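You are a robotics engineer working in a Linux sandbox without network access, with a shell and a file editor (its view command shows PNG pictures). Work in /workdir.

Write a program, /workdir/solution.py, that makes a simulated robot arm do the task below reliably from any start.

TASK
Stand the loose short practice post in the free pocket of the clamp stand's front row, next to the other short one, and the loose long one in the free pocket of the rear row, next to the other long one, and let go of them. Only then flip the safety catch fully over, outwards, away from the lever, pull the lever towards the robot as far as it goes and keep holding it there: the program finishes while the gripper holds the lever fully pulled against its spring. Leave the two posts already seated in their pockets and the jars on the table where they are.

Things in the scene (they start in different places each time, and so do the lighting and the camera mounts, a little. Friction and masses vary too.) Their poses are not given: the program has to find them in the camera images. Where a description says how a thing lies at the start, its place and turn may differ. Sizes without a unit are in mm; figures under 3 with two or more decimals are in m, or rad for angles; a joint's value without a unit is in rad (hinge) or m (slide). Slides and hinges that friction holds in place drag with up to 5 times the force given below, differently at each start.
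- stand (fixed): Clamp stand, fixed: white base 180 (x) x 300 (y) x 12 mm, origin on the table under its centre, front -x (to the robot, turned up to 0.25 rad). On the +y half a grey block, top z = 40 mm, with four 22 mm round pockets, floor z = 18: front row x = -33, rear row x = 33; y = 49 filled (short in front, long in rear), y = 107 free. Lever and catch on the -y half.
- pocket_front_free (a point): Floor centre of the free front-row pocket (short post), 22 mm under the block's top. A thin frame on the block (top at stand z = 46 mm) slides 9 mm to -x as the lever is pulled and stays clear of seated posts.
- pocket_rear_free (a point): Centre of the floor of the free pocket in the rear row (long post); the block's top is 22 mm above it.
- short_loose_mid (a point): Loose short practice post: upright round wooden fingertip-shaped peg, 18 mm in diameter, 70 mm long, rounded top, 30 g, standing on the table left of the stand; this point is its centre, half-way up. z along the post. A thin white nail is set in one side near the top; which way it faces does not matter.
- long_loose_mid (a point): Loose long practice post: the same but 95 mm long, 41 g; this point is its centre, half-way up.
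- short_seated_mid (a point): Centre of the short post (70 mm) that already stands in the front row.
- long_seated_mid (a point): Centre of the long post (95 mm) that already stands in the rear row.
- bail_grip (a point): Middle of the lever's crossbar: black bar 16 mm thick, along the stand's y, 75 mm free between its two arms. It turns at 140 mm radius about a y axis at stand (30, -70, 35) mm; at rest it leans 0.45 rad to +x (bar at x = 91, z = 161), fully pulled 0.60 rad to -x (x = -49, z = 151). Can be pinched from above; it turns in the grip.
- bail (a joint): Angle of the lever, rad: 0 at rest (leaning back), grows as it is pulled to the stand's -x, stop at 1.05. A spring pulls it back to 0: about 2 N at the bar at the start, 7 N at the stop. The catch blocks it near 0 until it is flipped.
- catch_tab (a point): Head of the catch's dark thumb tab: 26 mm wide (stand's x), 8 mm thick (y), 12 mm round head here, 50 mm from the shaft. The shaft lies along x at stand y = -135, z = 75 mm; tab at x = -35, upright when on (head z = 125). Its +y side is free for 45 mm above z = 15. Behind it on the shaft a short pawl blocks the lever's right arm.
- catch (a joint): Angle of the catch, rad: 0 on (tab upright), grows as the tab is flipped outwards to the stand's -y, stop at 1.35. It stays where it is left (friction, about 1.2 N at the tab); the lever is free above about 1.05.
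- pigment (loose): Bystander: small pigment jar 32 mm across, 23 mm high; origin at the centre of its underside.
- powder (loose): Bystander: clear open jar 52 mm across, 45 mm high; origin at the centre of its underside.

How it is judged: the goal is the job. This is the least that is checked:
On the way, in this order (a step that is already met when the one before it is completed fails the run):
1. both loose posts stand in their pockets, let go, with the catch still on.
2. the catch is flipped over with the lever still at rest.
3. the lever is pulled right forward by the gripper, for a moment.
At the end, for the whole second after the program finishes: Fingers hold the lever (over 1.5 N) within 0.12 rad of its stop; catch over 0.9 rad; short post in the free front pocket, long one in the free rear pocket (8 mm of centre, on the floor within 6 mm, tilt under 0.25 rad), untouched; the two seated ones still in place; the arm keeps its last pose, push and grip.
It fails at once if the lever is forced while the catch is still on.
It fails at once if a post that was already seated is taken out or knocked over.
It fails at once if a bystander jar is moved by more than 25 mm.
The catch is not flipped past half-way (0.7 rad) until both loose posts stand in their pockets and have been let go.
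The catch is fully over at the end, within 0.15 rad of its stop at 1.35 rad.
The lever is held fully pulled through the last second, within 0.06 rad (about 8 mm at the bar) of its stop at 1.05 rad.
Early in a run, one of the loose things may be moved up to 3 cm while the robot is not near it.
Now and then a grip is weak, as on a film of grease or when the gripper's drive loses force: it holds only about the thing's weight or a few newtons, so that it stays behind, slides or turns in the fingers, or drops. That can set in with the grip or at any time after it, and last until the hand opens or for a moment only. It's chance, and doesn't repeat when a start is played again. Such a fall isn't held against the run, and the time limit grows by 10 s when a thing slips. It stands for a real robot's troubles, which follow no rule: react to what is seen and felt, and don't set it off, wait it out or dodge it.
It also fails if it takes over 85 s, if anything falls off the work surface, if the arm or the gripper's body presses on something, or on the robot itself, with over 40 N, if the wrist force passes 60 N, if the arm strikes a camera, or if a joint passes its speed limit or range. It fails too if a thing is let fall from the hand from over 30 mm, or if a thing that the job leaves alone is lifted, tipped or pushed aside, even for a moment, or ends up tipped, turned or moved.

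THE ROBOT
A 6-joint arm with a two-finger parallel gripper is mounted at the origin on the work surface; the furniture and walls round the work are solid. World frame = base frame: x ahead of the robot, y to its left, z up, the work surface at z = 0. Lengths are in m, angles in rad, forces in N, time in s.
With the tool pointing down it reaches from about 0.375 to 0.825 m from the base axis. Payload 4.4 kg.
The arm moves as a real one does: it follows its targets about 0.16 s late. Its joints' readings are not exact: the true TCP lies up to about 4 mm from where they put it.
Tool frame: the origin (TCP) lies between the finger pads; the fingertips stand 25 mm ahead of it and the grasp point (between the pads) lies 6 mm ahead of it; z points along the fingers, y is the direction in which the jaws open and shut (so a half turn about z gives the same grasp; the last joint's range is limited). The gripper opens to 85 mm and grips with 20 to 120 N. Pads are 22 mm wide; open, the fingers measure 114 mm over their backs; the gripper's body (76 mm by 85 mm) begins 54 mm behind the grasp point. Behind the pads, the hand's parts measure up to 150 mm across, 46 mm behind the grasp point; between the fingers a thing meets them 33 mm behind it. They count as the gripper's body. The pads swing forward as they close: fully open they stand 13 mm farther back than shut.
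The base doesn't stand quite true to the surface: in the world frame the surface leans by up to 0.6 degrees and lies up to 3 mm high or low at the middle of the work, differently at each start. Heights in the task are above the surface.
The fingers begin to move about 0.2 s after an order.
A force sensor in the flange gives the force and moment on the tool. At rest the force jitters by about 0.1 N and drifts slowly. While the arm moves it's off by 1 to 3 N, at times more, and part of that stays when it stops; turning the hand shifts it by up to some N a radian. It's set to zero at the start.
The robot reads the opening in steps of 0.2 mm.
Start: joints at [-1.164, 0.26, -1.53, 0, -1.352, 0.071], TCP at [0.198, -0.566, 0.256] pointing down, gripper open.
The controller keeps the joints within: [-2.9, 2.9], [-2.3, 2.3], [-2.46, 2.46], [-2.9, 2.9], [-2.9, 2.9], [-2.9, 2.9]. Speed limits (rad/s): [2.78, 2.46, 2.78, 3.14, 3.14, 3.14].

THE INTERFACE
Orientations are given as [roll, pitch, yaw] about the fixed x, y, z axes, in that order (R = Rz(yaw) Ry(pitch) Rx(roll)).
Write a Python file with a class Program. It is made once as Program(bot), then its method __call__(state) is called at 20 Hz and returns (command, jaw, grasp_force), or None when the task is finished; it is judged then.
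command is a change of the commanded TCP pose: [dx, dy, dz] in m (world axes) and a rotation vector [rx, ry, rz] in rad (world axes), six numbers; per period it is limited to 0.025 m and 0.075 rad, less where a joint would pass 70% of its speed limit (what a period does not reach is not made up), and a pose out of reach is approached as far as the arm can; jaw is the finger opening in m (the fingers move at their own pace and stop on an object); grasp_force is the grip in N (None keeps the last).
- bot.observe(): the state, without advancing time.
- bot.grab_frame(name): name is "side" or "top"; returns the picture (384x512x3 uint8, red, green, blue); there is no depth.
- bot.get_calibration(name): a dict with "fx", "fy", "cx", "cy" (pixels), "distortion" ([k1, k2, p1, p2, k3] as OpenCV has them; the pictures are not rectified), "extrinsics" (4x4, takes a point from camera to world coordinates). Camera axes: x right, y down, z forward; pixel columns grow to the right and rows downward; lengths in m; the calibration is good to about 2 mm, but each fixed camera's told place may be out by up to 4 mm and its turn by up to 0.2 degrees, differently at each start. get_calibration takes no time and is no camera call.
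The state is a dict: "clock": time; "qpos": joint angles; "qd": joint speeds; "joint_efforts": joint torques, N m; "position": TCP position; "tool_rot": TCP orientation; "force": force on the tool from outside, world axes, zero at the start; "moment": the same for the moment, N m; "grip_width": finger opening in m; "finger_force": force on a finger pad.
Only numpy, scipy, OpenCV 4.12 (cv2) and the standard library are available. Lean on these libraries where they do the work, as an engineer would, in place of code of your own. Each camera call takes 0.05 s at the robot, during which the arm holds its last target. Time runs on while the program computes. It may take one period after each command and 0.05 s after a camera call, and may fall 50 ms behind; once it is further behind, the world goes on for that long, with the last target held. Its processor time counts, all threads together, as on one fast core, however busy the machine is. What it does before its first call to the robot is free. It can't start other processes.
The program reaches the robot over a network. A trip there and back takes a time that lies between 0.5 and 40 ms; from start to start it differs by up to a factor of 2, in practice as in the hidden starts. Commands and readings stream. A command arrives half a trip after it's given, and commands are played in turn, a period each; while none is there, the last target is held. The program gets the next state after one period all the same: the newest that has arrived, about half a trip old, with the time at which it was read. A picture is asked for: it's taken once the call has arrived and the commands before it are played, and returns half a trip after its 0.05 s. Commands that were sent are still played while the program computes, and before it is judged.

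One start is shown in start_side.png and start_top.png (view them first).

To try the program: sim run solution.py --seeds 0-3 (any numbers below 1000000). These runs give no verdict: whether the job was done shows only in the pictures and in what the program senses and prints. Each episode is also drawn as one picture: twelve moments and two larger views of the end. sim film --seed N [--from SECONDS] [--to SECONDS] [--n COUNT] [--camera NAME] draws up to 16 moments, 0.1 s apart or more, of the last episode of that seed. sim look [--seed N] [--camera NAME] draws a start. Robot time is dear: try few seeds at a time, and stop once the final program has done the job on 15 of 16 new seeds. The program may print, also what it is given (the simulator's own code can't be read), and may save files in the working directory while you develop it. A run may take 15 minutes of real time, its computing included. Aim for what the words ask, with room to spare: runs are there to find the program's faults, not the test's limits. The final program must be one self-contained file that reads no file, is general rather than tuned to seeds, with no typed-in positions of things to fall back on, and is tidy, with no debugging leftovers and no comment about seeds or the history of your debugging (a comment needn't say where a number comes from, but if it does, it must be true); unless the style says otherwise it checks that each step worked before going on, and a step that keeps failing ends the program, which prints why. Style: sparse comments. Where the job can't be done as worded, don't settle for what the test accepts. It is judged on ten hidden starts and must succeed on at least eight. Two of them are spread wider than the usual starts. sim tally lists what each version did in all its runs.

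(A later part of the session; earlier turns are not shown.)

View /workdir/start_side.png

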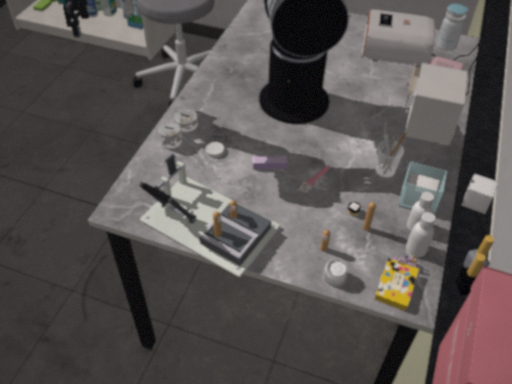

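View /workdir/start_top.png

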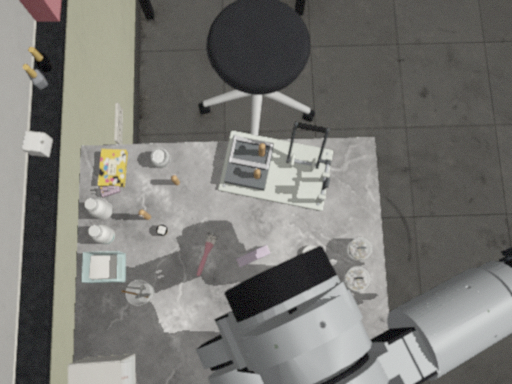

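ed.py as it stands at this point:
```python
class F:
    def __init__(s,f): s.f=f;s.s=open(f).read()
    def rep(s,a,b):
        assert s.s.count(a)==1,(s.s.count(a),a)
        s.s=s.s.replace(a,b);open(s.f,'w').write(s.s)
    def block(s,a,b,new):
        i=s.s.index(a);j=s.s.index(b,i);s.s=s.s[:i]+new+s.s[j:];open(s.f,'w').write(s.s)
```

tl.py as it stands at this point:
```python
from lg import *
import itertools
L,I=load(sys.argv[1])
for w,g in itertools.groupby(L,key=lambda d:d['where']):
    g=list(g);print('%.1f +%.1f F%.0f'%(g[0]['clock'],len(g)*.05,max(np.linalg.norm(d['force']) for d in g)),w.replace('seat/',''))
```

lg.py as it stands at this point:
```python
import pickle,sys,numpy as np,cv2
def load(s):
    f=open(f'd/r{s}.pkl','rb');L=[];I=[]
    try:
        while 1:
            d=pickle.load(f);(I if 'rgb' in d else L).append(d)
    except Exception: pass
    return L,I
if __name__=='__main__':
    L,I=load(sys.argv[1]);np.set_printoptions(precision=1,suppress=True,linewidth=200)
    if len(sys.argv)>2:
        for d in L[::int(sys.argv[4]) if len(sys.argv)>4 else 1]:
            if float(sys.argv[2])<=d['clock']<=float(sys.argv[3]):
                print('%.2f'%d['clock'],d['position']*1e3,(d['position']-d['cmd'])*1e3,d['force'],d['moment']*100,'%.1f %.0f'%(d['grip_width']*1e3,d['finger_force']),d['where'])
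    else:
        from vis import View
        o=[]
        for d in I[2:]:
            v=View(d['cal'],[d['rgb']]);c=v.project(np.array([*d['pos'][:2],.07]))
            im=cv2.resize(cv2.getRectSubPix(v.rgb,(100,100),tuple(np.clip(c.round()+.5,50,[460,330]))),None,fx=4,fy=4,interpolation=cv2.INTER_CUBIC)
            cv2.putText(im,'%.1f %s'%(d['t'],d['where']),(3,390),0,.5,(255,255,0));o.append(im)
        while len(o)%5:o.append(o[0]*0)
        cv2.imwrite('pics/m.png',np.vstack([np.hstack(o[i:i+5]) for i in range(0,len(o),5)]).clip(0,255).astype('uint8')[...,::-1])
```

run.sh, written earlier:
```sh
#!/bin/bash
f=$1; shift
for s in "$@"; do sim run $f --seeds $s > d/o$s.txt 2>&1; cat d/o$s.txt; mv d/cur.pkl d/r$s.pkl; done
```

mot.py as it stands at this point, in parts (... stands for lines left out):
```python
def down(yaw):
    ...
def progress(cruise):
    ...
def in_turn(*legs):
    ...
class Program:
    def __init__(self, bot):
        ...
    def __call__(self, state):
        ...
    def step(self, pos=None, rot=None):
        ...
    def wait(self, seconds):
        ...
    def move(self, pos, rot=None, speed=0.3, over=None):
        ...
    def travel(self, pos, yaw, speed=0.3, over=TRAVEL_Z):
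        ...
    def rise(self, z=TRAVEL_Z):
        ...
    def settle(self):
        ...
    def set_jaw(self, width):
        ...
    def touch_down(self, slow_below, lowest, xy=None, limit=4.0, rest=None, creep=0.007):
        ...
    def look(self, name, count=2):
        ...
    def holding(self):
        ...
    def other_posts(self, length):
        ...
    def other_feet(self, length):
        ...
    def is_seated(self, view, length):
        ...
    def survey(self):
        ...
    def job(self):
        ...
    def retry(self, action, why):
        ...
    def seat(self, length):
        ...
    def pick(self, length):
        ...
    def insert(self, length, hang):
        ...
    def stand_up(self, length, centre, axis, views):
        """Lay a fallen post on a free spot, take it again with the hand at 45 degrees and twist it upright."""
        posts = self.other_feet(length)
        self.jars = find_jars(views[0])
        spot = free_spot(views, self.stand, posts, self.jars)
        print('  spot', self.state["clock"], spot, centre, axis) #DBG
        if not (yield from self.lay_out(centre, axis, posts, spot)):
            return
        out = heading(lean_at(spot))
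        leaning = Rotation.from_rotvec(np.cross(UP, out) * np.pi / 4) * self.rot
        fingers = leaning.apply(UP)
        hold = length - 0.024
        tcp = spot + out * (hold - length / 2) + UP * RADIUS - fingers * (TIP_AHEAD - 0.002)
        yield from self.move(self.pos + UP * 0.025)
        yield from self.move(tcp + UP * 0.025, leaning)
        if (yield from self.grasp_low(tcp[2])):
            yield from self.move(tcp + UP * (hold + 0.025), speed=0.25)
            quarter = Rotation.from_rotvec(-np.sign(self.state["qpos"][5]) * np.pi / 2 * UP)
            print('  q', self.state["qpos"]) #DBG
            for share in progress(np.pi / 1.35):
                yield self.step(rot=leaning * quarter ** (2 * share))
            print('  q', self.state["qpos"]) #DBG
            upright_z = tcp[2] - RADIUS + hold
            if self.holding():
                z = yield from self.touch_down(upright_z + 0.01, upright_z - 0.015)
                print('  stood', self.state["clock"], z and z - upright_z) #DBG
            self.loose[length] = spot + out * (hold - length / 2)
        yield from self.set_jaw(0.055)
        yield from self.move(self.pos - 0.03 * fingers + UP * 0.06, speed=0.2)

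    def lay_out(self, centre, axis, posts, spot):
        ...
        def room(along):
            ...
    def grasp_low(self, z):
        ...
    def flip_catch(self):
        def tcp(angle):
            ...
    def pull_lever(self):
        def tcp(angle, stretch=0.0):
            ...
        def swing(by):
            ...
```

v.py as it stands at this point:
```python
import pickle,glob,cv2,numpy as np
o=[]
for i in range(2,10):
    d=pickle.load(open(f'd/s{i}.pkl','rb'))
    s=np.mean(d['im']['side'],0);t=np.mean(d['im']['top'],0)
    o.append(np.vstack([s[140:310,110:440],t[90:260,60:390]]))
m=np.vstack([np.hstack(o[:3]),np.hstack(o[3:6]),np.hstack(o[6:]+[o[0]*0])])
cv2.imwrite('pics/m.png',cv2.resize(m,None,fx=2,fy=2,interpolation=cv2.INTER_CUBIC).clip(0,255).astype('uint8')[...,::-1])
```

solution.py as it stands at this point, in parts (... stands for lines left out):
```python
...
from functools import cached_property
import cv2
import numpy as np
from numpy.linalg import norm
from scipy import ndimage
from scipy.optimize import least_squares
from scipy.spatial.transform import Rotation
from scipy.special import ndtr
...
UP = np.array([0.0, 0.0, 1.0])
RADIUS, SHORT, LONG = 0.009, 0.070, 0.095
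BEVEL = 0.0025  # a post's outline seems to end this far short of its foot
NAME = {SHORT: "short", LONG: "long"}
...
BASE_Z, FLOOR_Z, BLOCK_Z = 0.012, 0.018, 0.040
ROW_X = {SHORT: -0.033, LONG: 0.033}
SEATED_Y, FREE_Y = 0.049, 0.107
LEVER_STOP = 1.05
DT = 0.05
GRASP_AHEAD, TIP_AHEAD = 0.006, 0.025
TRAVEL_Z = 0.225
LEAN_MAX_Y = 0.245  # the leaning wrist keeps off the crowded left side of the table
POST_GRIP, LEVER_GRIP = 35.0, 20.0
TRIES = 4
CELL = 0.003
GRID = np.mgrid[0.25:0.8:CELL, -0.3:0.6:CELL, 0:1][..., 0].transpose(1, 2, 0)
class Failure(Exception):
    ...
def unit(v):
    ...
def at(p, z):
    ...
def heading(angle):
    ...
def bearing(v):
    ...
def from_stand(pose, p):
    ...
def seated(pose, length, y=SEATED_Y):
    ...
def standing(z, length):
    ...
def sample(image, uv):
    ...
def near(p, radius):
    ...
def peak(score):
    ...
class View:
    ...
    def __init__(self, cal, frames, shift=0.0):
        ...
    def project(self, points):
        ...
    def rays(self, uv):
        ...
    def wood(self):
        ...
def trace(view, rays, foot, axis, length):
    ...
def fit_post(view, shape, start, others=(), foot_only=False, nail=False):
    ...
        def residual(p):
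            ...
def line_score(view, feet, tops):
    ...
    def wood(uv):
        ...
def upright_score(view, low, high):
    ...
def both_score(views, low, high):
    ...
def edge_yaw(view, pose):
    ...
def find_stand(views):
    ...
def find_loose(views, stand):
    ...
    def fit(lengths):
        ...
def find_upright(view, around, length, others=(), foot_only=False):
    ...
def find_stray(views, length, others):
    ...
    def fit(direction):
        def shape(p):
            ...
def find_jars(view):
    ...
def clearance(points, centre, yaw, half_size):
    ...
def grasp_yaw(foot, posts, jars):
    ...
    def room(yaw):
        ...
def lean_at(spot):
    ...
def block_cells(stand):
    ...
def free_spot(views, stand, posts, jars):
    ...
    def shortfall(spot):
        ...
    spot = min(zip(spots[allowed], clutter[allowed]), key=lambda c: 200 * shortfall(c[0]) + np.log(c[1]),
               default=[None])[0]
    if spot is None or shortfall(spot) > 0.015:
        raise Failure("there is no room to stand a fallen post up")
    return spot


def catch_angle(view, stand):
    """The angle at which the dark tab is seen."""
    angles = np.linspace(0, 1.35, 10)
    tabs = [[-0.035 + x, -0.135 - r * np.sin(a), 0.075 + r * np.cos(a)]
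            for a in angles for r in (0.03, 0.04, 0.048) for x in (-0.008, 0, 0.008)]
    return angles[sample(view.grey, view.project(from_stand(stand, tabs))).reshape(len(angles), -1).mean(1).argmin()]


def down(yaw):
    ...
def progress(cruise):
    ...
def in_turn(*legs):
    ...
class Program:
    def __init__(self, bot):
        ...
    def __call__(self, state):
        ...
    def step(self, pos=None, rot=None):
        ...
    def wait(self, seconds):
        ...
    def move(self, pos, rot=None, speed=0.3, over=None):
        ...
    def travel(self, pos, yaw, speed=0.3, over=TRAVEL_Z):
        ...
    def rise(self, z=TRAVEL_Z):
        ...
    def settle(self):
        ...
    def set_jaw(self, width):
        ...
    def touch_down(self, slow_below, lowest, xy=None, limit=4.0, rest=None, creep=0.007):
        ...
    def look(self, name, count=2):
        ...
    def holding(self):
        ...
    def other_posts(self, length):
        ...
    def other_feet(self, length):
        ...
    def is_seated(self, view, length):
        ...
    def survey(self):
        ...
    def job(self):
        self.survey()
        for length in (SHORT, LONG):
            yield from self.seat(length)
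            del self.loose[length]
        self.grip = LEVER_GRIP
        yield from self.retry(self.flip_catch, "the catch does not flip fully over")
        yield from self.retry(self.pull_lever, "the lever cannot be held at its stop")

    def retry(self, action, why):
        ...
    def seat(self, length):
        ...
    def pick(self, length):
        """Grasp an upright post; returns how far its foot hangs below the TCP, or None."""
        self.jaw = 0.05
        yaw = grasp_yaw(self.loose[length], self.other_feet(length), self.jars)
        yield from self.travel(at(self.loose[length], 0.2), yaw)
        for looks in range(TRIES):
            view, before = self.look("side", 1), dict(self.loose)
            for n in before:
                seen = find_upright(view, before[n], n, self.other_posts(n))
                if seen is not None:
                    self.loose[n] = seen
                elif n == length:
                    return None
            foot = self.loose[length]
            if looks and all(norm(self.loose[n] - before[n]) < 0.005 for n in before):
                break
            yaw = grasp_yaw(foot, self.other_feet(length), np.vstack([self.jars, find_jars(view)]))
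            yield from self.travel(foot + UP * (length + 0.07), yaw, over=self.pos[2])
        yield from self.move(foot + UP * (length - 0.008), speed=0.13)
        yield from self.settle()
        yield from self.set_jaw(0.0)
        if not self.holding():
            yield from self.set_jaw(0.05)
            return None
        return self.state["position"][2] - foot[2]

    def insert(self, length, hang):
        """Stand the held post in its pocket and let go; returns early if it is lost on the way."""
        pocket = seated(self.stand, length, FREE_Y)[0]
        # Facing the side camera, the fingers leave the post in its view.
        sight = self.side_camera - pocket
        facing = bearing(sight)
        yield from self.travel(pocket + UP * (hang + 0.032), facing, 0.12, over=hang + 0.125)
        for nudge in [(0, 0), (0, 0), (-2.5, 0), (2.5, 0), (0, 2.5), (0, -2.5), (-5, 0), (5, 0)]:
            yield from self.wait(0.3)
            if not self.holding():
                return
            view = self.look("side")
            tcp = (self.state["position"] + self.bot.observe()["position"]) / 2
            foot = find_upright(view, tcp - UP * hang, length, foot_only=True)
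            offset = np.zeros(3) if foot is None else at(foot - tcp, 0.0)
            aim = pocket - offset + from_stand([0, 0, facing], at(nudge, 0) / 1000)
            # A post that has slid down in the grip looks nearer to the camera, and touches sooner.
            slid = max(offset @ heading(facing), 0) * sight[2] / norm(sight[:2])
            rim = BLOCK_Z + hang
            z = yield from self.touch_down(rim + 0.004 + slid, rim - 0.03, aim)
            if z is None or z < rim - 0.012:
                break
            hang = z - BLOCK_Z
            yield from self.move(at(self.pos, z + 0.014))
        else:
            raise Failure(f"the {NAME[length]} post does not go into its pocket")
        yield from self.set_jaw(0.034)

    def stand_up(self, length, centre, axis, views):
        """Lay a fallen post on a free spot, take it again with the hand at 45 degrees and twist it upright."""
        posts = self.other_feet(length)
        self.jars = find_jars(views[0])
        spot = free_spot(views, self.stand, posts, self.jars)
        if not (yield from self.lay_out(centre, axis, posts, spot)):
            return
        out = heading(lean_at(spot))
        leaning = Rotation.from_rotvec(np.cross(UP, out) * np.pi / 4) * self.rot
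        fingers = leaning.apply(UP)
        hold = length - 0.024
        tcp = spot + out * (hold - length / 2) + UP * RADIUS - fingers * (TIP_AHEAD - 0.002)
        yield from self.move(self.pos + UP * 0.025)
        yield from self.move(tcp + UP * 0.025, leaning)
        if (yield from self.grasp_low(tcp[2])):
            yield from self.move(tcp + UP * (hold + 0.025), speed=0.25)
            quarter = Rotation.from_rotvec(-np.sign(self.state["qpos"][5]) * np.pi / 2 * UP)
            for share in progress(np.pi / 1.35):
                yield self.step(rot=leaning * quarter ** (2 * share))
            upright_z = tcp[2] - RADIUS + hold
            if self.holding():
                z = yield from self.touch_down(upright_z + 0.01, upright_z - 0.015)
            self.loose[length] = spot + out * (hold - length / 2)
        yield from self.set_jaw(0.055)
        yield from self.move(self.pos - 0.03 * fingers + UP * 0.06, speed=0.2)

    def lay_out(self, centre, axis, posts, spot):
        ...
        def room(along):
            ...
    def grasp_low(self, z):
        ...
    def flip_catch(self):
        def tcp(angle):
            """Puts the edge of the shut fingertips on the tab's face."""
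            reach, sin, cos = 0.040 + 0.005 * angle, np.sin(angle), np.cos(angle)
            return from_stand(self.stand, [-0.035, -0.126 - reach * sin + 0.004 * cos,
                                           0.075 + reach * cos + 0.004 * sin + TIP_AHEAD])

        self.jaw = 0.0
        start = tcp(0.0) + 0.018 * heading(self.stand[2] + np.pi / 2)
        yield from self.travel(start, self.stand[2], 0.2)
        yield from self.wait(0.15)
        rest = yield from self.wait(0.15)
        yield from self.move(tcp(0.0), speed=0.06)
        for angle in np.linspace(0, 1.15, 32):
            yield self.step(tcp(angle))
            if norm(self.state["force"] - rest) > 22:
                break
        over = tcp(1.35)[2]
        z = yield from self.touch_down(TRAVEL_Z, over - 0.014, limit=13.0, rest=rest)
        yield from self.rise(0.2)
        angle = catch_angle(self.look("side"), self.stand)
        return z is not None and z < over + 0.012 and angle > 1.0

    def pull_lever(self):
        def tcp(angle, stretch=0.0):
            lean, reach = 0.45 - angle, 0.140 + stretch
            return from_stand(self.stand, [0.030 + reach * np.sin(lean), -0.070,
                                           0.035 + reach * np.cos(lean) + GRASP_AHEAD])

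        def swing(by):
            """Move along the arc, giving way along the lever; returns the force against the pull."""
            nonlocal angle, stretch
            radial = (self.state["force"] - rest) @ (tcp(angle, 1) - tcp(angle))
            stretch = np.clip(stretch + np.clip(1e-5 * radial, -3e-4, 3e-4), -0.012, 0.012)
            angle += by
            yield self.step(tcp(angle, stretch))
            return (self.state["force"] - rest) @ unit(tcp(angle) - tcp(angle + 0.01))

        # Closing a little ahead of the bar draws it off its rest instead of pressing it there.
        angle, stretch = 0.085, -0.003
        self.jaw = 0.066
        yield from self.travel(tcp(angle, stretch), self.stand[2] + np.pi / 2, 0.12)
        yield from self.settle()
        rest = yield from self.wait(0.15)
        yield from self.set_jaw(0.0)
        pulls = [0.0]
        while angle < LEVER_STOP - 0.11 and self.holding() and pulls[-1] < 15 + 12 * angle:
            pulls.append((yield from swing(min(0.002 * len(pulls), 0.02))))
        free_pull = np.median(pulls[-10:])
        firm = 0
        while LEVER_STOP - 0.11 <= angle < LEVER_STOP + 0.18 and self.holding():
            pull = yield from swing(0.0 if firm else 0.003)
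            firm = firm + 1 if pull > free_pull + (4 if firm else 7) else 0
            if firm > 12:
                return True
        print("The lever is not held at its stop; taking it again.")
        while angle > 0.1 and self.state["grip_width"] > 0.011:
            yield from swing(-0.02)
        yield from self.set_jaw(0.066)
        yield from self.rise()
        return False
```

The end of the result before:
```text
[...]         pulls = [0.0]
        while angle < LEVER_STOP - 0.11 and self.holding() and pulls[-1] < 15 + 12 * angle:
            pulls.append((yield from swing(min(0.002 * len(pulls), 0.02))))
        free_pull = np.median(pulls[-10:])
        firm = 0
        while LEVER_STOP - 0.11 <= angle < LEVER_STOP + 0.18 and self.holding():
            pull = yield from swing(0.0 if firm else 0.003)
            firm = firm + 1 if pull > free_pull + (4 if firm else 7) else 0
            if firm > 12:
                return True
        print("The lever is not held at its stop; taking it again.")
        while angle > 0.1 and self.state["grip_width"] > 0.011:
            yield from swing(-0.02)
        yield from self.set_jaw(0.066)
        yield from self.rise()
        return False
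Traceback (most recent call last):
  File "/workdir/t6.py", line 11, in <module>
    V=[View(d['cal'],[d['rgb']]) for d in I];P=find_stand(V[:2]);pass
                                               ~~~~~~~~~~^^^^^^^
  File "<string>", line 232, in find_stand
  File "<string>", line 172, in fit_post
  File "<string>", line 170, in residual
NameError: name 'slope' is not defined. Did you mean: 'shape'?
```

```bash
cd /workdir; python3 - <<'E'
from ed import F
m=F('mot.py')
m.rep("                z = yield from self.touch_down(upright_z","                yield from self.touch_down(upright_z")
m.rep("""                print('  stood', self.state["clock"], z and z - upright_z) #DBG\n""","")
m.rep("slid = max(offset","slid = 1.4 * max(offset")
m.rep('''cannot be held at its stop")\n''','''cannot be held at its stop")\n        print("Done: posts seated, catch over, lever held at its stop.")\n''')
m.rep("            hang = z - BLOCK_Z\n",'            print(f"The {NAME[length]} post met the rim; aiming again.")\n            hang = z - BLOCK_Z\n')
E
cat vis.py mot.py | grep -v '#DBG' > solution.py; python3 -m pyflakes solution.py
cat > ends.py <<'E'
import sys,glob,os,cv2,numpy as np
o=[]
for s in range(int(sys.argv[1]),int(sys.argv[2])+1):
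    im=cv2.imread(max(glob.glob(f'pics/film_*_{s}.png'),key=os.path.getmtime))
    a=cv2.resize(im[75:190,55:265],(630,345),interpolation=cv2.INTER_CUBIC);b=cv2.resize(im[825:1055,710:1130],(630,345),interpolation=cv2.INTER_CUBIC)
    cv2.putText(a,str(s),(5,25),0,.8,(0,255,255),2);o.append(np.hstack([a,b,cv2.resize(im[770:1000,50:470],(630,345))]))
cv2.imwrite('pics/m.png',np.vstack(o))
E
sim run solution.py --seeds 100-103 | grep -v drawn; python3 ends.py 100 103
```

View /workdir/pics/m.png

```text
seed 100: ran (59.42 s, 1.07 s of it while the program computed)
  peaks (forces smoothed over 0.04 s; joint_speed as a share of its limit): {'wrist_N': 27.54, 'joint_speed': 0.4}
  printed:
    The short post is not in its pocket; looking for it.
    Done: posts seated, catch over, lever held at its stop.
seed 101: ran (51.49 s, 0.69 s of it while the program computed)
  peaks (forces smoothed over 0.04 s; joint_speed as a share of its limit): {'wrist_N': 37.88, 'joint_speed': 0.39}
  printed:
    Done: posts seated, catch over, lever held at its stop.
seed 102: ran (68.37 s, 0.81 s of it while the program computed)
  peaks (forces smoothed over 0.04 s; joint_speed as a share of its limit): {'wrist_N': 32.61, 'joint_speed': 0.29}
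  printed:
    The long post met the rim; aiming again.
    Stopped: the catch does not flip fully over
seed 103: ran (51.25 s, 0.77 s of it while the program computed)
  peaks (forces smoothed over 0.04 s; joint_speed as a share of its limit): {'wrist_N': 36.47, 'joint_speed': 0.38}
  printed:
    Done: posts seated, catch over, lever held at its stop.
4 run
```

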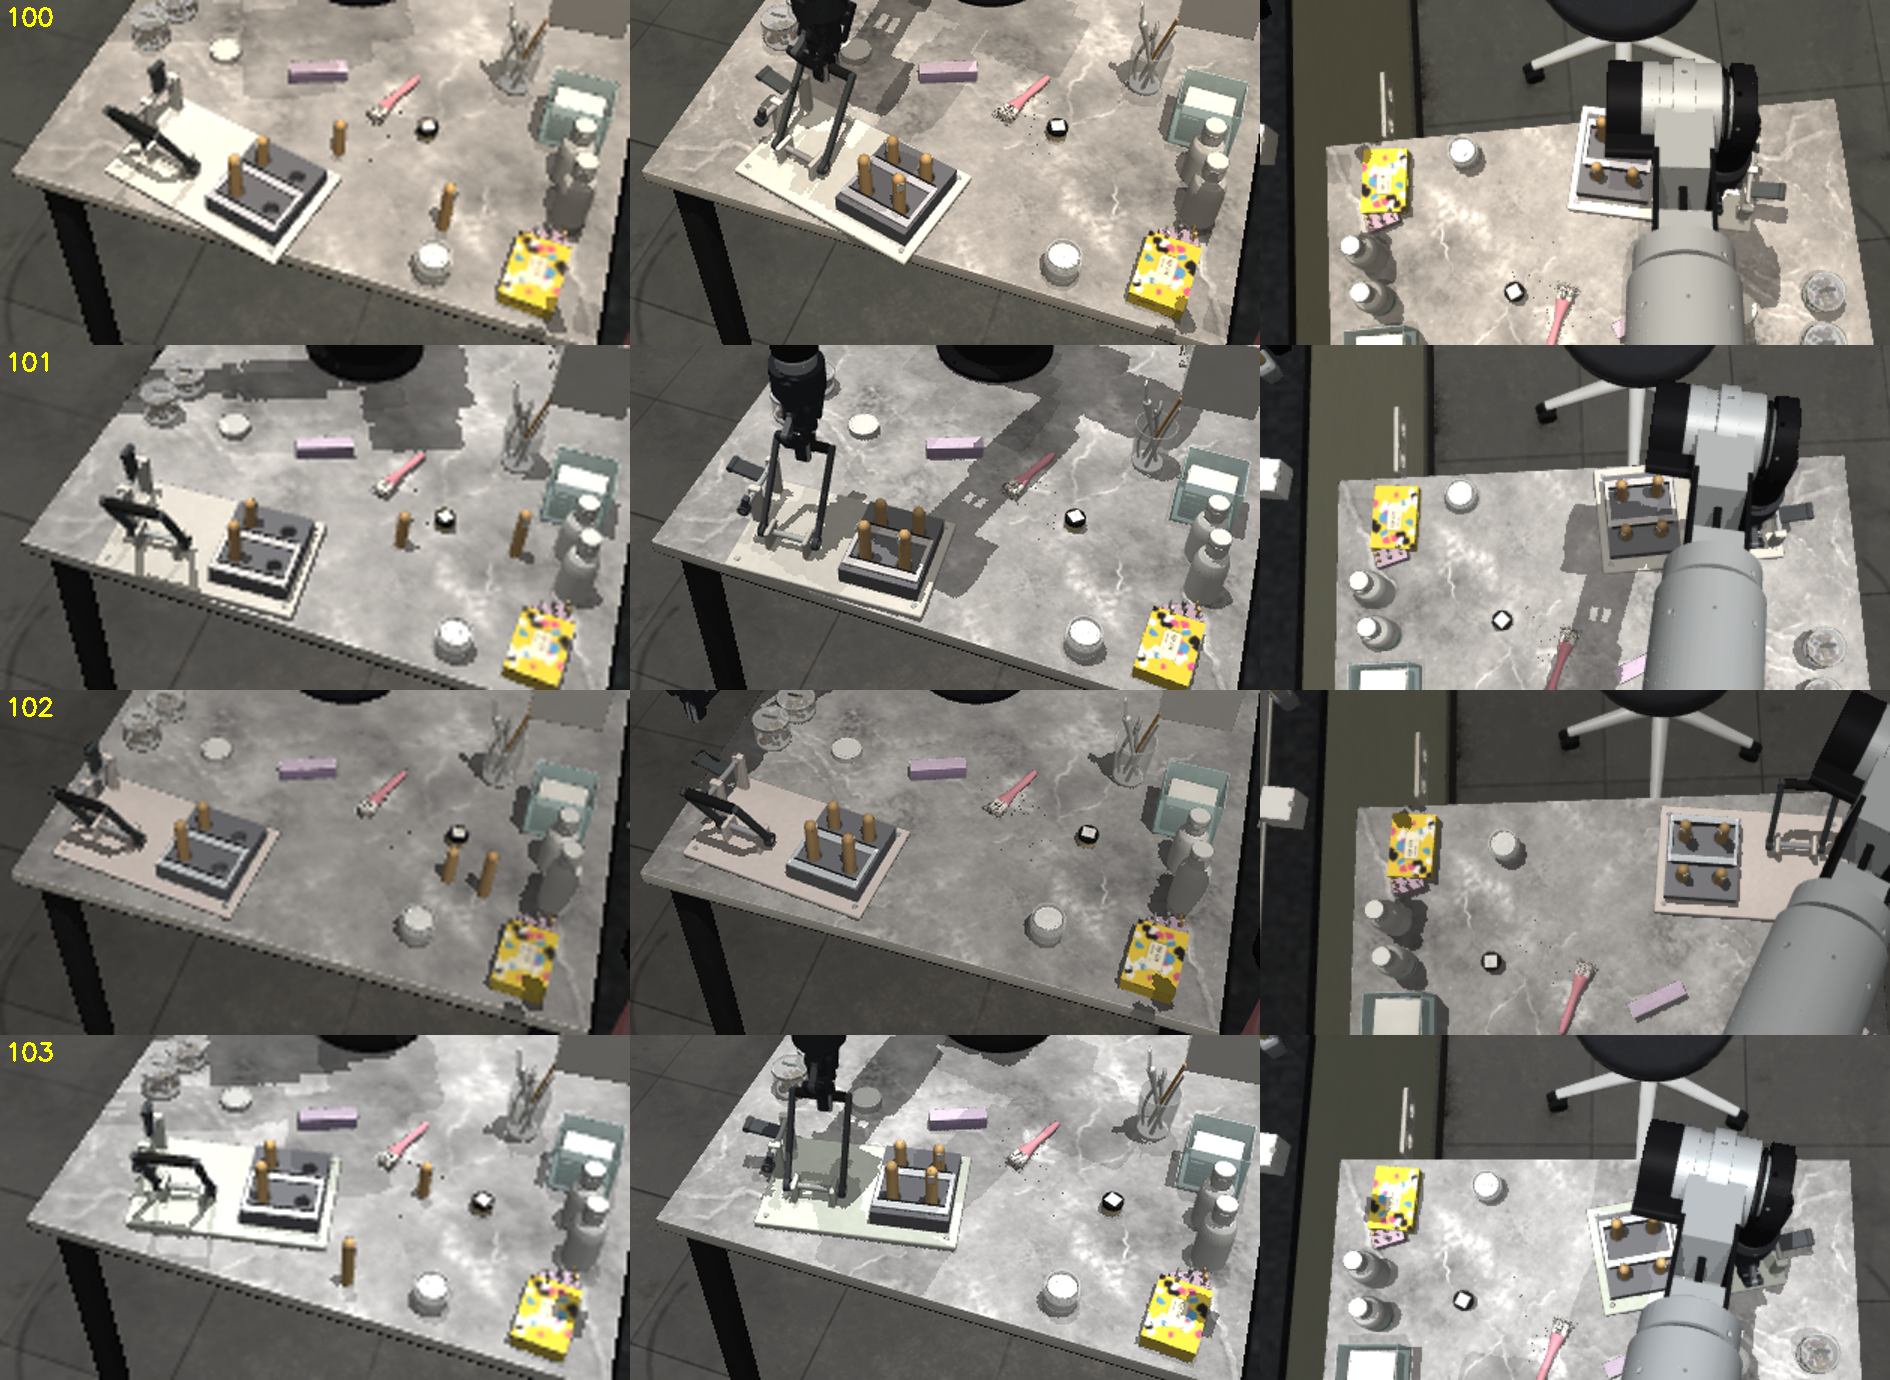

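```bash
cd /workdir; python3 - <<'E'
from ed import F
m=F('mot.py');v=F('vis.py')
m.rep('''> 22:
                break
''','''> 22:
                yield from self.rise()
                return False
''')
m.block("        yield from self.rise(0.2)","\n    def pull_lever",'''        print('catch', self.state["clock"], z and z - over) #DBG
        # Only the tab on its stop can hold the fingers up this hard at this height.
        return z is not None and z < over + 0.012
''')
open('vis.py','w').write(v.s[:v.s.index("\n\ndef catch_angle")])
E
cat vis.py mot.py | grep -v '#DBG' > solution.py; python3 -m pyflakes solution.py
cat vis.py mot.py hook.py > dev.py; ./run.sh dev.py 102 | grep -v upright; python3 tl.py 102 | tail -14; python3 - <<'E'
from lg import *
L,I=load(102);k=[i for i,d in enumerate(L) if 'pull_lever' in d['where']][0];np.set_printoptions(precision=1,suppress=True)
for d in L[k-6:k+40:2]: print(d['position']*1e3,d['force'],round(d['tool_rot'][2],2),round(d['grip_width']*1e3))
E
```

```text
seed 102: ran (56.51 s, 0.78 s of it while the program computed)
  peaks (forces smoothed over 0.04 s; joint_speed as a share of its limit): {'wrist_N': 38.14, 'joint_speed': 0.39}
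  printed:
      loose 0.91563696
      loose 0.89365804
      misfit 0.24226919993674273
      misfit 0.9523466866441588
    stand [ 0.5089 -0.1392 -0.099 ] {0.07: array([0.4389, 0.283 , 0.    ]), 0.095: array([0.4505, 0.3382, 0.    ])}
    pick 7.7667 -2.0943951023931957 0.016836 34.12199914717348
      touch 16.6917 [ 0.001  -0.0019  0.    ] -0.02382847071620732 [-0.0013 -0.0008]
      seated [0.0018 0.0002 0.0011] 0.9833647552890199 1.0
    pick 23.2917 -1.9634954084936207 0.016836 34.02942465967499
      touch 29.4833 [ 0.0016 -0.0021  0.    ] -0.002402633164234974 [ 0. -0.]
    The long post met the rim; aiming again.
      touch 35.7583 [ 0.0038 -0.002   0.    ] -0.021817212724503876 [ 0.     -0.0024]
      seated [0.0014 0.0004 0.0019] 0.9714887300723579 1.0
    catch 44.3833 -0.0030295929963481266
    pull 0.9550000000000006 9.228420217440592 8.470495310256943 -0.0009361669622801797
    lever 1.1199999999999963 18.200858900872145 0.0005165864905334142 [14.9594  1.9789 10.7727] 0.015372 26.005840301513672
    Done: posts seated, catch over, lever held at its stop.
    seen lever [np.float64(1.1150000000000002), np.float64(1.1000000000000003)] F 26.005779504776
    end 55.0833
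seed 102 drawn, picture: /workdir/pics/film_50_102.png
1 run
30.6 +5.2 F23 job/insert/touch_down
35.8 +0.5 F25 job/insert/set_jaw/wait
36.3 +1.0 F2 job/rise/move
37.3 +1.9 F2 job/retry/flip_catch/travel/move
39.2 +0.3 F1 job/retry/flip_catch/wait
39.5 +0.9 F10 job/retry/flip_catch/move
40.4 +1.6 F12 job/retry/flip_catch
42.0 +2.5 F20 job/retry/flip_catch/touch_down
44.4 +2.9 F33 job/retry/pull_lever/travel/move
47.3 +0.2 F2 job/retry/pull_lever/settle/wait
47.5 +0.2 F2 job/retry/pull_lever/wait
47.6 +0.8 F15 job/retry/pull_lever/set_jaw/wait
48.4 +5.8 F40 job/retry/pull_lever/swing
54.1 +1.0 F20 wait
[ 460.5 -303.4  112.1] [-6.6 -0.7  7.6] -0.1 0
[ 460.7 -303.5  111.5] [-6.2 -0.9  7.4] -0.1 0
[ 460.8 -303.6  111.1] [-9.4 -1.5 15.6] -0.1 0
[ 460.8 -303.8  110.9] [-9.   1.5 19.4] -0.1 0
[ 460.8 -303.8  110.9] [-8.9  1.5 19.3] -0.1 0
[ 460.2 -303.2  111.3] [ 8.5 21.9 13.6] -0.1 5
[ 457.4 -301.6  114.2] [13.5 29.3  8.5] -0.1 19
[ 454.7 -300.4  124.1] [-0.1 -0.3 -0.9] -0.1 34
[ 454.8 -300.4  143.8] [-0.8 -1.5 -0.4] -0.1 49
[ 456.5 -301.4  169.6] [-1.7 -1.6 -0.1] -0.1 64
[ 458.6 -302.6  194.5] [ 1.7 -0.5  0.7] -0.1 66
[ 459.9 -303.3  212.5] [ 0.3 -0.5  0. ] -0.09 66
[ 460.8 -303.4  221.5] [-0.3 -1.   1.5] -0.06 66
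[ 465.2 -301.4  225.6] [ 0.8 -0.3  1. ] 0.0 66
[ 473.2 -297.   227.3] [-0.5 -0.3 -0.4] 0.11 66
[ 483.7 -291.   227.2] [-0.6 -0.8  0.7] 0.24 66
[ 495.  -284.3  226.3] [-0.3 -0.7 -0.6] 0.38 66
[ 506.3 -277.2  225.5] [-0.8 -1.2 -0.2] 0.52 66
[ 517.6 -269.7  225.3] [ 1.3 -1.4 -0.3] 0.66 66
[ 528.8 -262.   225.4] [ 0.4 -0.2 -0.7] 0.8 66
[ 540.  -254.   225.6] [-0.2 -0.3 -0.5] 0.95 66
[ 551.1 -245.6  225.7] [ 0.3 -0.4  0. ] 1.09 66
[ 561.6 -237.2  225.6] [ 1.3 -1.1 -0.2] 1.22 66
```

```bash
cd /workdir; python3 lg.py 102 47.8 54.2 2 | cut -c1-95; python3 lg.py 102 39.9 44 4 | cut -c1-70
```

```text
47.83 [ 580.2 -217.3  168.7] [-0.2 -0.6 -0.2] [ 1.6 -1.2  0.1] [ 0.7  0.  -0.1] 61.3 0 job/retr
47.93 [ 580.3 -216.9  168.6] [-0.1 -0.2 -0.3] [ 1.5 -1.1  0.4] [-0.2 -0.9 -0.8] 46.7 0 job/retr
48.03 [ 580.4 -216.9  168.7] [-0.1 -0.2 -0.3] [ 9.9 -1.5  5.9] [ -10.8 -143.9   -1.8] 31.5 3 jo
48.13 [ 581.  -217.1  168.7] [ 0.5 -0.4 -0.3] [ 9.4 -1.7  6. ] [ -13.1 -118.3   -2.4] 16.5 3 jo
48.23 [ 581.1 -217.1  168.7] [ 0.6 -0.4 -0.2] [ 9.4 -1.2 10.6] [ -10.2 -140.7   -4.2] 15.4 25 j
48.33 [ 581.1 -217.   168.7] [ 0.8 -0.4 -0.5] [ 9.4 -1.2 10.7] [  -9.8 -140.4   -4.5] 15.4 25 j
48.43 [ 581.  -217.1  168.7] [ 2.  -0.5 -1.2] [ 9.4 -1.2 10.6] [  -9.8 -141.    -5.1] 15.4 25 j
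48.53 [ 581.  -217.1  168.8] [ 4.2 -0.8 -2.1] [ 7.2 -1.1  4.6] [  -8.7 -101.    -4.1] 15.4 24 j
48.63 [ 580.4 -216.9  169.1] [ 6.9 -0.9 -3. ] [ 8.6 -4.8  6.9] [ -71.4 -129.3   -4.5] 15.4 24 j
48.73 [ 578.5 -216.4  169.9] [ 9.5 -0.9 -3.7] [  5.8 -13.7   0.6] [-228.5 -110.6   -4.1] 15.4 2
48.83 [ 575.6 -215.7  171.1] [11.8 -0.7 -3.9] [  5.4 -26.9   1.6] [-459.4 -113.4  -11.5] 15.4 2
48.93 [ 571.6 -214.6  172.6] [13.2 -0.2 -3.5] [  2.3 -39.   -1.2] [-680.7  -50.1   -9.2] 15.4 2
49.03 [ 566.5 -213.9  174.2] [13.5  0.1 -2.9] [  4.3 -36.4  -0.5] [-630.5  -69.4  -10.5] 15.4 2
49.13 [ 561.4 -213.3  175.7] [13.9  0.1 -2.1] [  4.5 -32.6  -0.5] [-558.9  -82.5  -16.8] 15.4 2
49.23 [ 556.2 -212.6  177. ] [14.1  0.3 -1.4] [  4.9 -29.4   0.9] [-520.6  -97.4  -16.5] 15.4 2
49.33 [ 551. -212.  178.] [14.4  0.3 -0.7] [  5.7 -27.7   2.5] [-478.1 -115.1  -17. ] 15.4 24 j
49.43 [ 545.8 -211.4  178.8] [14.7  0.4 -0.1] [  6.2 -25.9   5.1] [-436.4 -130.5  -15.2] 15.4 2
49.53 [ 540.5 -210.7  179.4] [14.9  0.5  0.6] [  6.7 -23.    6.7] [-392.8 -135.4  -12.5] 15.4 2
49.63 [ 535.1 -210.1  179.7] [15.   0.6  1.1] [  6.9 -20.5   8.2] [-353.2 -139.9  -10.6] 15.4 2
49.73 [ 529.7 -209.4  179.8] [15.   0.7  1.6] [  7.  -18.5   7.4] [-316.2 -139.1  -10.1] 15.4 2
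49.83 [ 524.1 -208.8  179.6] [15.   0.8  2.1] [  5.9 -17.2   7. ] [-285.  -137.4   -8.4] 15.4 2
49.93 [ 518.6 -208.2  179.2] [14.9  0.9  2.6] [  6.7 -15.    7.6] [-255.2 -137.9   -7.9] 15.4 2
50.03 [ 513.2 -207.5  178.6] [14.8  1.   3.1] [  6.6 -13.2   6.5] [-229.6 -140.4   -6.4] 15.4 2
50.13 [ 507.7 -206.9  177.7] [14.7  1.   3.6] [  7.1 -11.6   6.9] [-205.8 -140.7   -8. ] 15.4 2
50.23 [ 502.2 -206.3  176.5] [14.5  1.1  4. ] [  6.6 -11.    6.7] [-183.8 -140.6   -7.6] 15.4 2
50.33 [ 496.9 -205.8  175.2] [14.4  1.2  4.5] [ 7.7 -9.6  7.9] [-161.  -141.6   -9.3] 15.4 25 j
50.43 [ 491.6 -205.2  173.7] [14.3  1.2  4.9] [ 7.1 -9.   8.5] [-139.7 -141.8   -9.4] 15.4 25 j
50.53 [ 486.3 -204.7  171.8] [14.1  1.2  5.4] [ 7.2 -7.7  6.3] [-123.6 -154.1   -8.8] 15.4 25 j
50.63 [ 481.1 -204.1  169.9] [13.8  1.3  5.9] [ 7.3 -6.5  6.1] [-104.1 -149.   -10.7] 15.4 25 j
50.73 [ 476.  -203.6  167.6] [11.5  1.6  5.1] [ 7.9 -6.4  6.3] [ -87.2 -154.6   -9.9] 15.4 25 j
50.83 [ 471.1 -203.1  165.3] [7.3 2.  3.2] [ 8.2 -5.3  5.7] [ -78.2 -157.6  -11.5] 15.4 25 job/
50.93 [ 467.5 -202.7  163.8] [4.5 2.3 2.1] [ 8.3 -6.2  5.1] [ -95.3 -161.3  -13.9] 15.4 25 job/
51.03 [ 466.4 -202.6  163.4] [4.1 2.4 2. ] [ 8.3 -4.7  5. ] [ -70.5 -169.2  -14.5] 15.4 25 job/
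51.13 [ 465.7 -202.5  162.9] [4.2 2.3 1.9] [ 5.8 -4.1 10.4] [ -55.9 -115.2  -14.1] 15.4 26 job/
51.23 [ 464.8 -202.4  162.3] [4.1 2.4 1.5] [ 3.3 -4.3 14.1] [-55.3 -69.2 -14.4] 15.4 26 job/ret
51.33 [ 464.  -202.3  161.8] [4.1 2.4 1.3] [ 3.8 -3.8 12.8] [-50.3 -78.4 -13.3] 15.4 26 job/ret
51.43 [ 463.3 -202.2  161.5] [4.2 2.4 1.3] [ 6.  -3.4  9.3] [ -48.8 -125.3  -13.1] 15.4 26 job/
51.53 [ 462.6 -202.2  161.2] [4.3 2.4 1.4] [ 7.3 -3.6  7. ] [ -48.2 -151.3  -12.4] 15.4 25 job/
51.63 [ 461.9 -202.1  160.8] [4.2 2.4 1.5] [ 8.3 -4.1  6.3] [ -51.4 -158.9  -13.8] 15.4 25 job/
51.73 [ 461.1 -202.   160.4] [4.1 2.4 1.5] [ 8.  -3.8  6.4] [ -49.4 -159.   -13.7] 15.4 25 job/
51.83 [ 460.3 -201.9  160. ] [4.1 2.4 1.6] [ 7.5 -3.4  7.8] [ -43.9 -154.7  -14.6] 15.4 25 job/
51.93 [ 459.6 -201.9  159.6] [4.1 2.4 1.6] [ 6.8 -3.1  7.2] [ -39.7 -148.7  -13.8] 15.4 25 job/
52.03 [ 458.9 -201.8  159.2] [4.2 2.4 1.6] [ 8.  -3.2  6.4] [ -40.9 -157.5  -14. ] 15.4 25 job/
52.13 [ 458.2 -201.7  158.7] [4.1 2.4 1.5] [ 8.3 -3.1  6.3] [ -39.2 -163.9  -12.4] 15.4 25 job/
52.23 [ 457.5 -201.7  158.3] [4.1 2.4 1.6] [ 9.  -2.7  5.7] [ -37.2 -169.1  -13.5] 15.4 25 job/
52.33 [ 456.8 -201.6  157.8] [4.1 2.4 1.6] [ 8.  -2.1  6.4] [ -33.7 -161.7  -13.9] 15.4 25 job/
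52.43 [ 456.  -201.5  157.4] [4.1 2.4 1.6] [ 7.3 -2.   7.9] [ -31.  -152.7  -13.2] 15.4 25 job/
52.53 [ 455.3 -201.4  157. ] [4.1 2.4 1.6] [ 7.  -2.1  8.8] [ -25.1 -151.   -13.3] 15.4 25 job/
52.63 [ 454.7 -201.3  156.5] [4.1 2.4 1.6] [ 7.6 -1.8  6.9] [ -21.2 -156.9  -14.8] 15.4 25 job/
52.73 [ 453.9 -201.3  156.1] [4.1 2.4 1.6] [ 7.8 -1.8  5.9] [ -25.3 -166.2  -13.1] 15.4 25 job/
52.83 [ 453.3 -201.2  155.6] [4.1 2.4 1.6] [ 8.4 -1.5  5.4] [ -22.7 -174.4  -13.4] 15.4 25 job/
52.93 [ 452.6 -201.1  155.1] [4.1 2.4 1.7] [ 8.2 -1.6  5.5] [ -22.2 -169.2  -14.3] 15.4 25 job/
53.03 [ 451.8 -201.1  154.6] [4.  2.4 1.7] [ 7.8 -1.5  7.5] [ -16.5 -156.7  -14.6] 15.4 25 job/
53.13 [ 451.2 -201.   154.2] [4.  2.4 1.7] [ 7.5 -0.9  7.1] [ -10.6 -155.4  -14.8] 15.4 25 job/
53.23 [ 450.5 -200.9  153.7] [4.  2.4 1.7] [ 8.7 -1.   6.8] [ -12.5 -165.7  -13.9] 15.4 25 job/
53.33 [ 449.8 -200.8  153.2] [4.  2.4 1.7] [ 7.4 -0.9  8.7] [  -8.7 -153.5  -13.8] 15.4 26 job/
53.43 [ 449.3 -200.8  152.8] [4.2 2.4 1.8] [ 9.3  0.1 13.2] [  10.8 -181.   -13.9] 15.4 26 job/
53.53 [ 449.1 -200.9  152.7] [4.1 2.4 1.6] [11.7  1.5 14.9] [  29.9 -221.7  -14.7] 15.4 26 job/
53.63 [ 449.  -200.9  152.6] [4.  2.3 1.5] [14.7  1.3 14.1] [  34.2 -269.3  -13.8] 15.4 26 job/
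53.73 [ 448.9 -200.8  152.7] [4.  2.4 1.5] [16.   1.1 11.3] [  29.3 -298.1  -13.3] 15.4 26 job/
53.83 [ 448.9 -200.9  152.7] [4.  2.3 1.5] [16.3  1.  11.5] [  27.8 -304.2  -14. ] 15.4 26 job/
53.93 [ 448.9 -200.9  152.6] [4.  2.4 1.5] [16.2  1.1 11.3] [  27.6 -304.3  -14.7] 15.4 26 job/
54.03 [ 448.9 -200.9  152.6] [3.9 2.4 1.5] [16.3  0.9 11.2] [  28.  -304.8  -13.9] 15.4 26 job/
54.13 [ 448.9 -200.9  152.7] [4.  2.3 1.5] [16.2  1.1 11.1] [  27.7 -304.1  -13.1] 15.4 26 wait
40.03 [ 460.9 -245.4  140. ] [-1.4  9.2 -0. ] [ 0.4 -0.3 -0.7] [ 1.9  
40.23 [ 461.2 -253.7  139.7] [-0.8  3.4 -0.3] [-0.3 -0.6 -0.2] [-1.2  
40.43 [ 462.  -257.1  139.2] [ 0.3  3.1 -1.3] [-5.   6.1  9.5] [95.6 9
40.63 [ 461.9 -259.7  140. ] [ 0.8  6.6 -1. ] [-0.7  5.8 -2.5] [109.2 
40.83 [ 461.9 -266.   140.5] [ 1.5  6.5 -0. ] [-1.6  6.1 -1.7] [118.2 
41.03 [ 461.4 -272.2  139.8] [1.5 6.5 0.9] [ 1.2  6.9 -3.4] [130.8 -19
41.23 [ 460.4 -278.2  138.6] [1.2 6.5 2.1] [ 2.1  6.2 -1.8] [125.2 -49
41.43 [ 459.1 -283.8  136.6] [0.4 6.6 3.5] [4.8 4.5 0.7] [ 99.  -82.6 
41.63 [ 458.1 -289.2  133.5] [-0.1  6.3  4.7] [4.2 4.8 0.9] [ 99.6 -68
41.83 [ 457.5 -294.6  129.3] [-0.2  5.5  5.6] [2.5 6.  2.1] [116.9 -41
42.03 [ 457.  -298.9  124.2] [-0.6  2.1  2.9] [2.9 7.  2.3] [143.2 -62
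42.23 [ 456.9 -300.7  121.1] [-0.7  0.4  1.2] [0.9 1.5 6.4] [ 41.8 -16
42.43 [ 457.2 -301.   120.8] [-0.5  0.1  2.3] [-4.3  2.6  5.4] [59.7 8
42.63 [ 457.4 -301.3  119.9] [-0.2 -0.3  2.8] [-6.5  0.7  6.6] [ 18.5 
42.83 [ 457.9 -301.7  118.8] [ 0.2 -0.6  3.1] [-6.9 -0.5  6.9] [  0.2 
43.03 [ 458.2 -302.1  117.8] [ 0.6 -1.   3.5] [-5.9  1.5  5.7] [ 36.  
43.23 [ 458.6 -302.3  116.8] [ 1.  -1.3  3.9] [-6.3  0.   7. ] [  1.7 
43.43 [ 459.1 -302.6  115.8] [ 1.5 -1.5  4.3] [-6.2 -0.5  7.4] [ -4.  
43.63 [ 459.5 -302.8  114.7] [ 1.9 -1.8  4.7] [-6.6 -0.6  7.2] [-10.5 
43.83 [ 459.9 -303.1  113.7] [ 2.3 -2.   5. ] [-6.1 -0.9  7.3] [-12.
```

```bash
cd /workdir; python3 - <<'E'
from ed import F
m=F('mot.py')
m.rep("limit=13.0, rest=rest)\n","limit=15.0, rest=rest)\n        yield from self.rise(0.16)\n")
m.block("        def tcp(angle, stretch","        yield from self.settle()\n        rest = yield from self.wait(0.15)\n        yield from self.set_jaw(0.0)\n        pulls",'''        def tcp(angle):
            lean = 0.45 - angle
            return from_stand(self.stand, [0.030 + 0.140 * np.sin(lean), -0.070,
                                           0.035 + 0.140 * np.cos(lean) + GRASP_AHEAD])

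        def swing(by):
            """Move along the arc, giving way across it; returns the force against the pull."""
            nonlocal angle, give
            angle += by
            yield self.step(tcp(angle) + give)
            force, back = self.state["force"] - rest, unit(tcp(angle) - tcp(angle + 0.01))
            give = np.clip(give + np.clip(1e-5 * (force - (force @ back) * back), -3e-4, 3e-4), -0.012, 0.012)
            return force @ back

        # Closing a little ahead of the bar draws it off its rest instead of pressing it there.
        angle, give = 0.075, -0.003 * UP
        start = tcp(angle) + give
        # The base joint sticks when it reverses, so arrive with it already turning the way of the pull.
        run_up = 0.01 * np.sign(bearing(tcp(0.5)) - bearing(start)) * unit(np.cross(UP, start))
        self.jaw = 0.066
        yield from self.travel(at(start - run_up, TRAVEL_Z), self.stand[2] + np.pi / 2)
        yield from self.move(start, speed=0.1)
''')
m.s=m.s.replace(", stretch",", give");open('mot.py','w').write(m.s)
E
cat vis.py mot.py | grep -v '#DBG' > solution.py; python3 -m pyflakes solution.py
cat vis.py mot.py hook.py > dev.py; for s in 102 101; do ./run.sh dev.py $s | grep -v -e upright -e loose -e misfit; python3 tl.py $s | tail -10; done;  python3 lg.py 102 44 57 5 | grep swing| cut -c1-70
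```

```text
seed 102: ran (57.63 s, 0.75 s of it while the program computed)
  peaks (forces smoothed over 0.04 s; joint_speed as a share of its limit): {'wrist_N': 33.77, 'joint_speed': 0.39}
  printed:
    stand [ 0.5089 -0.1392 -0.099 ] {0.07: array([0.4389, 0.283 , 0.    ]), 0.095: array([0.4505, 0.3382, 0.    ])}
    pick 7.7917 -2.0943951023931957 0.016836 34.12516648999372
      touch 16.7667 [ 0.0011 -0.0018  0.    ] -0.02388312930986758 [-0.0012 -0.0003]
      seated [0.0017 0.0007 0.0009] 0.9821251541734465 1.0
    pick 23.3667 -1.9634954084936207 0.016836 34.00781097589061
      touch 29.65 [ 0.0016 -0.0014  0.    ] -0.0027032476130482014 [ 0. -0.]
    The long post met the rim; aiming again.
      touch 35.975 [0.0035 0.0008 0.    ] -0.02159349004066903 [-0.      0.0001]
      seated [ 0.0016 -0.0004  0.0015] 0.9748413774912735 1.0
    catch 45.35 -0.003267339859911955
    pull 0.9450000000000006 9.772939741192719 8.619721328899274 [0.0007 0.0004 0.0019]
    lever 1.103999999999997 18.489002272744 [-0.0002  0.001   0.0032] [15.2425  0.9022 10.7258] 0.015372 24.894095063209534
    Done: posts seated, catch over, lever held at its stop.
    seen lever [np.float64(1.1050000000000004), np.float64(1.1000000000000003)] F 24.89333599805832
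    end 56.2
seed 102 drawn, picture: /workdir/pics/film_51_102.png
1 run
40.6 +1.6 F12 job/retry/flip_catch
42.2 +2.5 F25 job/retry/flip_catch/touch_down
44.7 +0.7 F26 job/retry/flip_catch/rise/move
45.4 +2.1 F2 job/retry/pull_lever/travel/move
47.5 +1.1 F3 job/retry/pull_lever/move
48.5 +0.2 F2 job/retry/pull_lever/settle/wait
48.7 +0.2 F2 job/retry/pull_lever/wait
48.9 +0.8 F16 job/retry/pull_lever/set_jaw/wait
49.6 +5.7 F32 job/retry/pull_lever/swing
55.2 +1.0 F20 wait
seed 101: ran (53.0 s, 0.71 s of it while the program computed)
  peaks (forces smoothed over 0.04 s; joint_speed as a share of its limit): {'wrist_N': 32.37, 'joint_speed': 0.39}
  printed:
    stand [ 0.5385 -0.0711  0.048 ] {0.07: array([0.4326, 0.1872, 0.    ]), 0.095: array([0.3896, 0.35  , 0.    ])}
    pick 7.2 -1.5707963267948966 0.016836 34.00362343294546
      touch 16.575 [0.0042 0.002  0.    ] -0.020548987917685627 [0.0007 0.0003]
      seated [0.0049 0.0013 0.0077] 0.9816411619408618 1.0
    pick 22.725 -1.5707963267948966 0.016836 33.78361483228218
      touch 32.1 [0.0047 0.0032 0.    ] -0.019098343003380244 [0.0001 0.    ]
      seated [0.003  0.0014 0.0056] 0.9718625073134877 1.0
    catch 40.775 0.00037880805014690877
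    pull 0.9450000000000006 10.015468508222586 9.496424986566762 [0.0006 0.0006 0.002 ]
    lever 1.100999999999997 20.641473295184692 [-0.0001  0.001   0.003 ] [16.7476  3.5183 11.8887] 0.015372 24.42787617444992
    Done: posts seated, catch over, lever held at its stop.
    seen lever [np.float64(1.1150000000000002), np.float64(1.0800000000000003)] F 24.42599594593048
    end 51.575
seed 101 drawn, picture: /workdir/pics/film_52_101.png
1 run
36.7 +1.6 F8 job/retry/flip_catch
38.3 +1.9 F27 job/retry/flip_catch/touch_down
40.2 +0.7 F27 job/retry/flip_catch/rise/move
40.8 +2.1 F11 job/retry/pull_lever/travel/move
42.9 +1.1 F11 job/retry/pull_lever/move
44.0 +0.2 F11 job/retry/pull_lever/settle/wait
44.1 +0.2 F11 job/retry/pull_lever/wait
44.3 +0.8 F18 job/retry/pull_lever/set_jaw/wait
45.0 +5.6 F35 job/retry/pull_lever/swing
50.6 +1.0 F24 wait
49.75 [ 583.8 -217.6  169. ] [ 4.7 -1.1 -1.3] [10.  -1.  11.9] [  -9.2
50.00 [ 581.1 -217.4  170. ] [12.1 -1.9 -5. ] [17.5  2.  23.8] [  33.1
50.25 [ 569.6 -216.1  173.7] [14.1 -2.2 -5. ] [11.5  0.2  8.8] [  10.6
50.50 [ 555.6 -214.7  177.7] [13.9 -2.1 -3.2] [10.6 -0.6  8.8] [  -7. 
50.75 [ 540.6 -213.1  179.3] [12.8 -1.9 -2.3] [10.1 -2.  10. ] [ -21.6
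51.00 [ 526.9 -211.7  179.9] [12.9 -1.9 -0.9] [ 8.4 -0.7  7.9] [  -1.2
51.25 [ 512.9 -210.2  178.9] [12.7 -1.8  0.4] [ 9.  -0.1  6.8] [   4.6
51.50 [ 499.2 -208.8  176.4] [12.4 -1.8  1.6] [8.3 0.6 7.6] [   8.2 -1
51.75 [ 485.8 -207.4  172.7] [12.  -1.8  3. ] [ 7.4 -0.3  6.5] [   7.9
52.00 [ 472.8 -206.1  167.5] [ 7.3 -1.3  1.8] [8.6 0.1 7. ] [  11.4 -1
52.25 [ 465.6 -205.3  164.5] [ 1.8 -0.7 -0.2] [ 9.7 -1.   3.2] [ -11.1
52.50 [ 463.6 -205.   163.1] [ 1.9 -0.8 -0.8] [ 4.1 -0.3 13.3] [ -1.7 
52.75 [ 461.9 -204.9  162.3] [ 2.1 -0.8 -0.7] [ 8.2 -1.   5.9] [ -13.2
53.00 [ 459.9 -204.6  161.4] [ 1.9 -0.7 -0.6] [ 8.4 -1.   6.1] [ -17.9
53.25 [ 458.1 -204.5  160.4] [ 1.9 -0.8 -0.6] [ 7.4 -0.8  8.7] [ -12. 
53.50 [ 456.3 -204.3  159.4] [ 2.  -0.8 -0.6] [ 7.7 -1.2  8.6] [ -14.6
53.75 [ 454.4 -204.1  158.4] [ 1.9 -0.7 -0.5] [ 7.7 -0.9  7.3] [ -15.9
54.00 [ 452.6 -203.9  157.3] [ 1.9 -0.7 -0.5] [ 7.4 -1.5  8. ] [ -13.1
54.25 [ 450.9 -203.7  156.3] [ 1.9 -0.7 -0.4] [ 7.2 -1.3  8.2] [  -8.7
54.50 [ 449.2 -203.5  155.2] [ 2.  -0.8 -0.4] [10.1 -0.   9. ] [  -1.4
54.75 [ 448.7 -203.5  154.9] [ 1.9 -0.9 -0.5] [15.7  1.  12.4] [  19.8
55.00 [ 448.6 -203.5  154.9] [ 1.8 -1.1 -0.5] [17.2  0.5 10.9] [   9.3
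```

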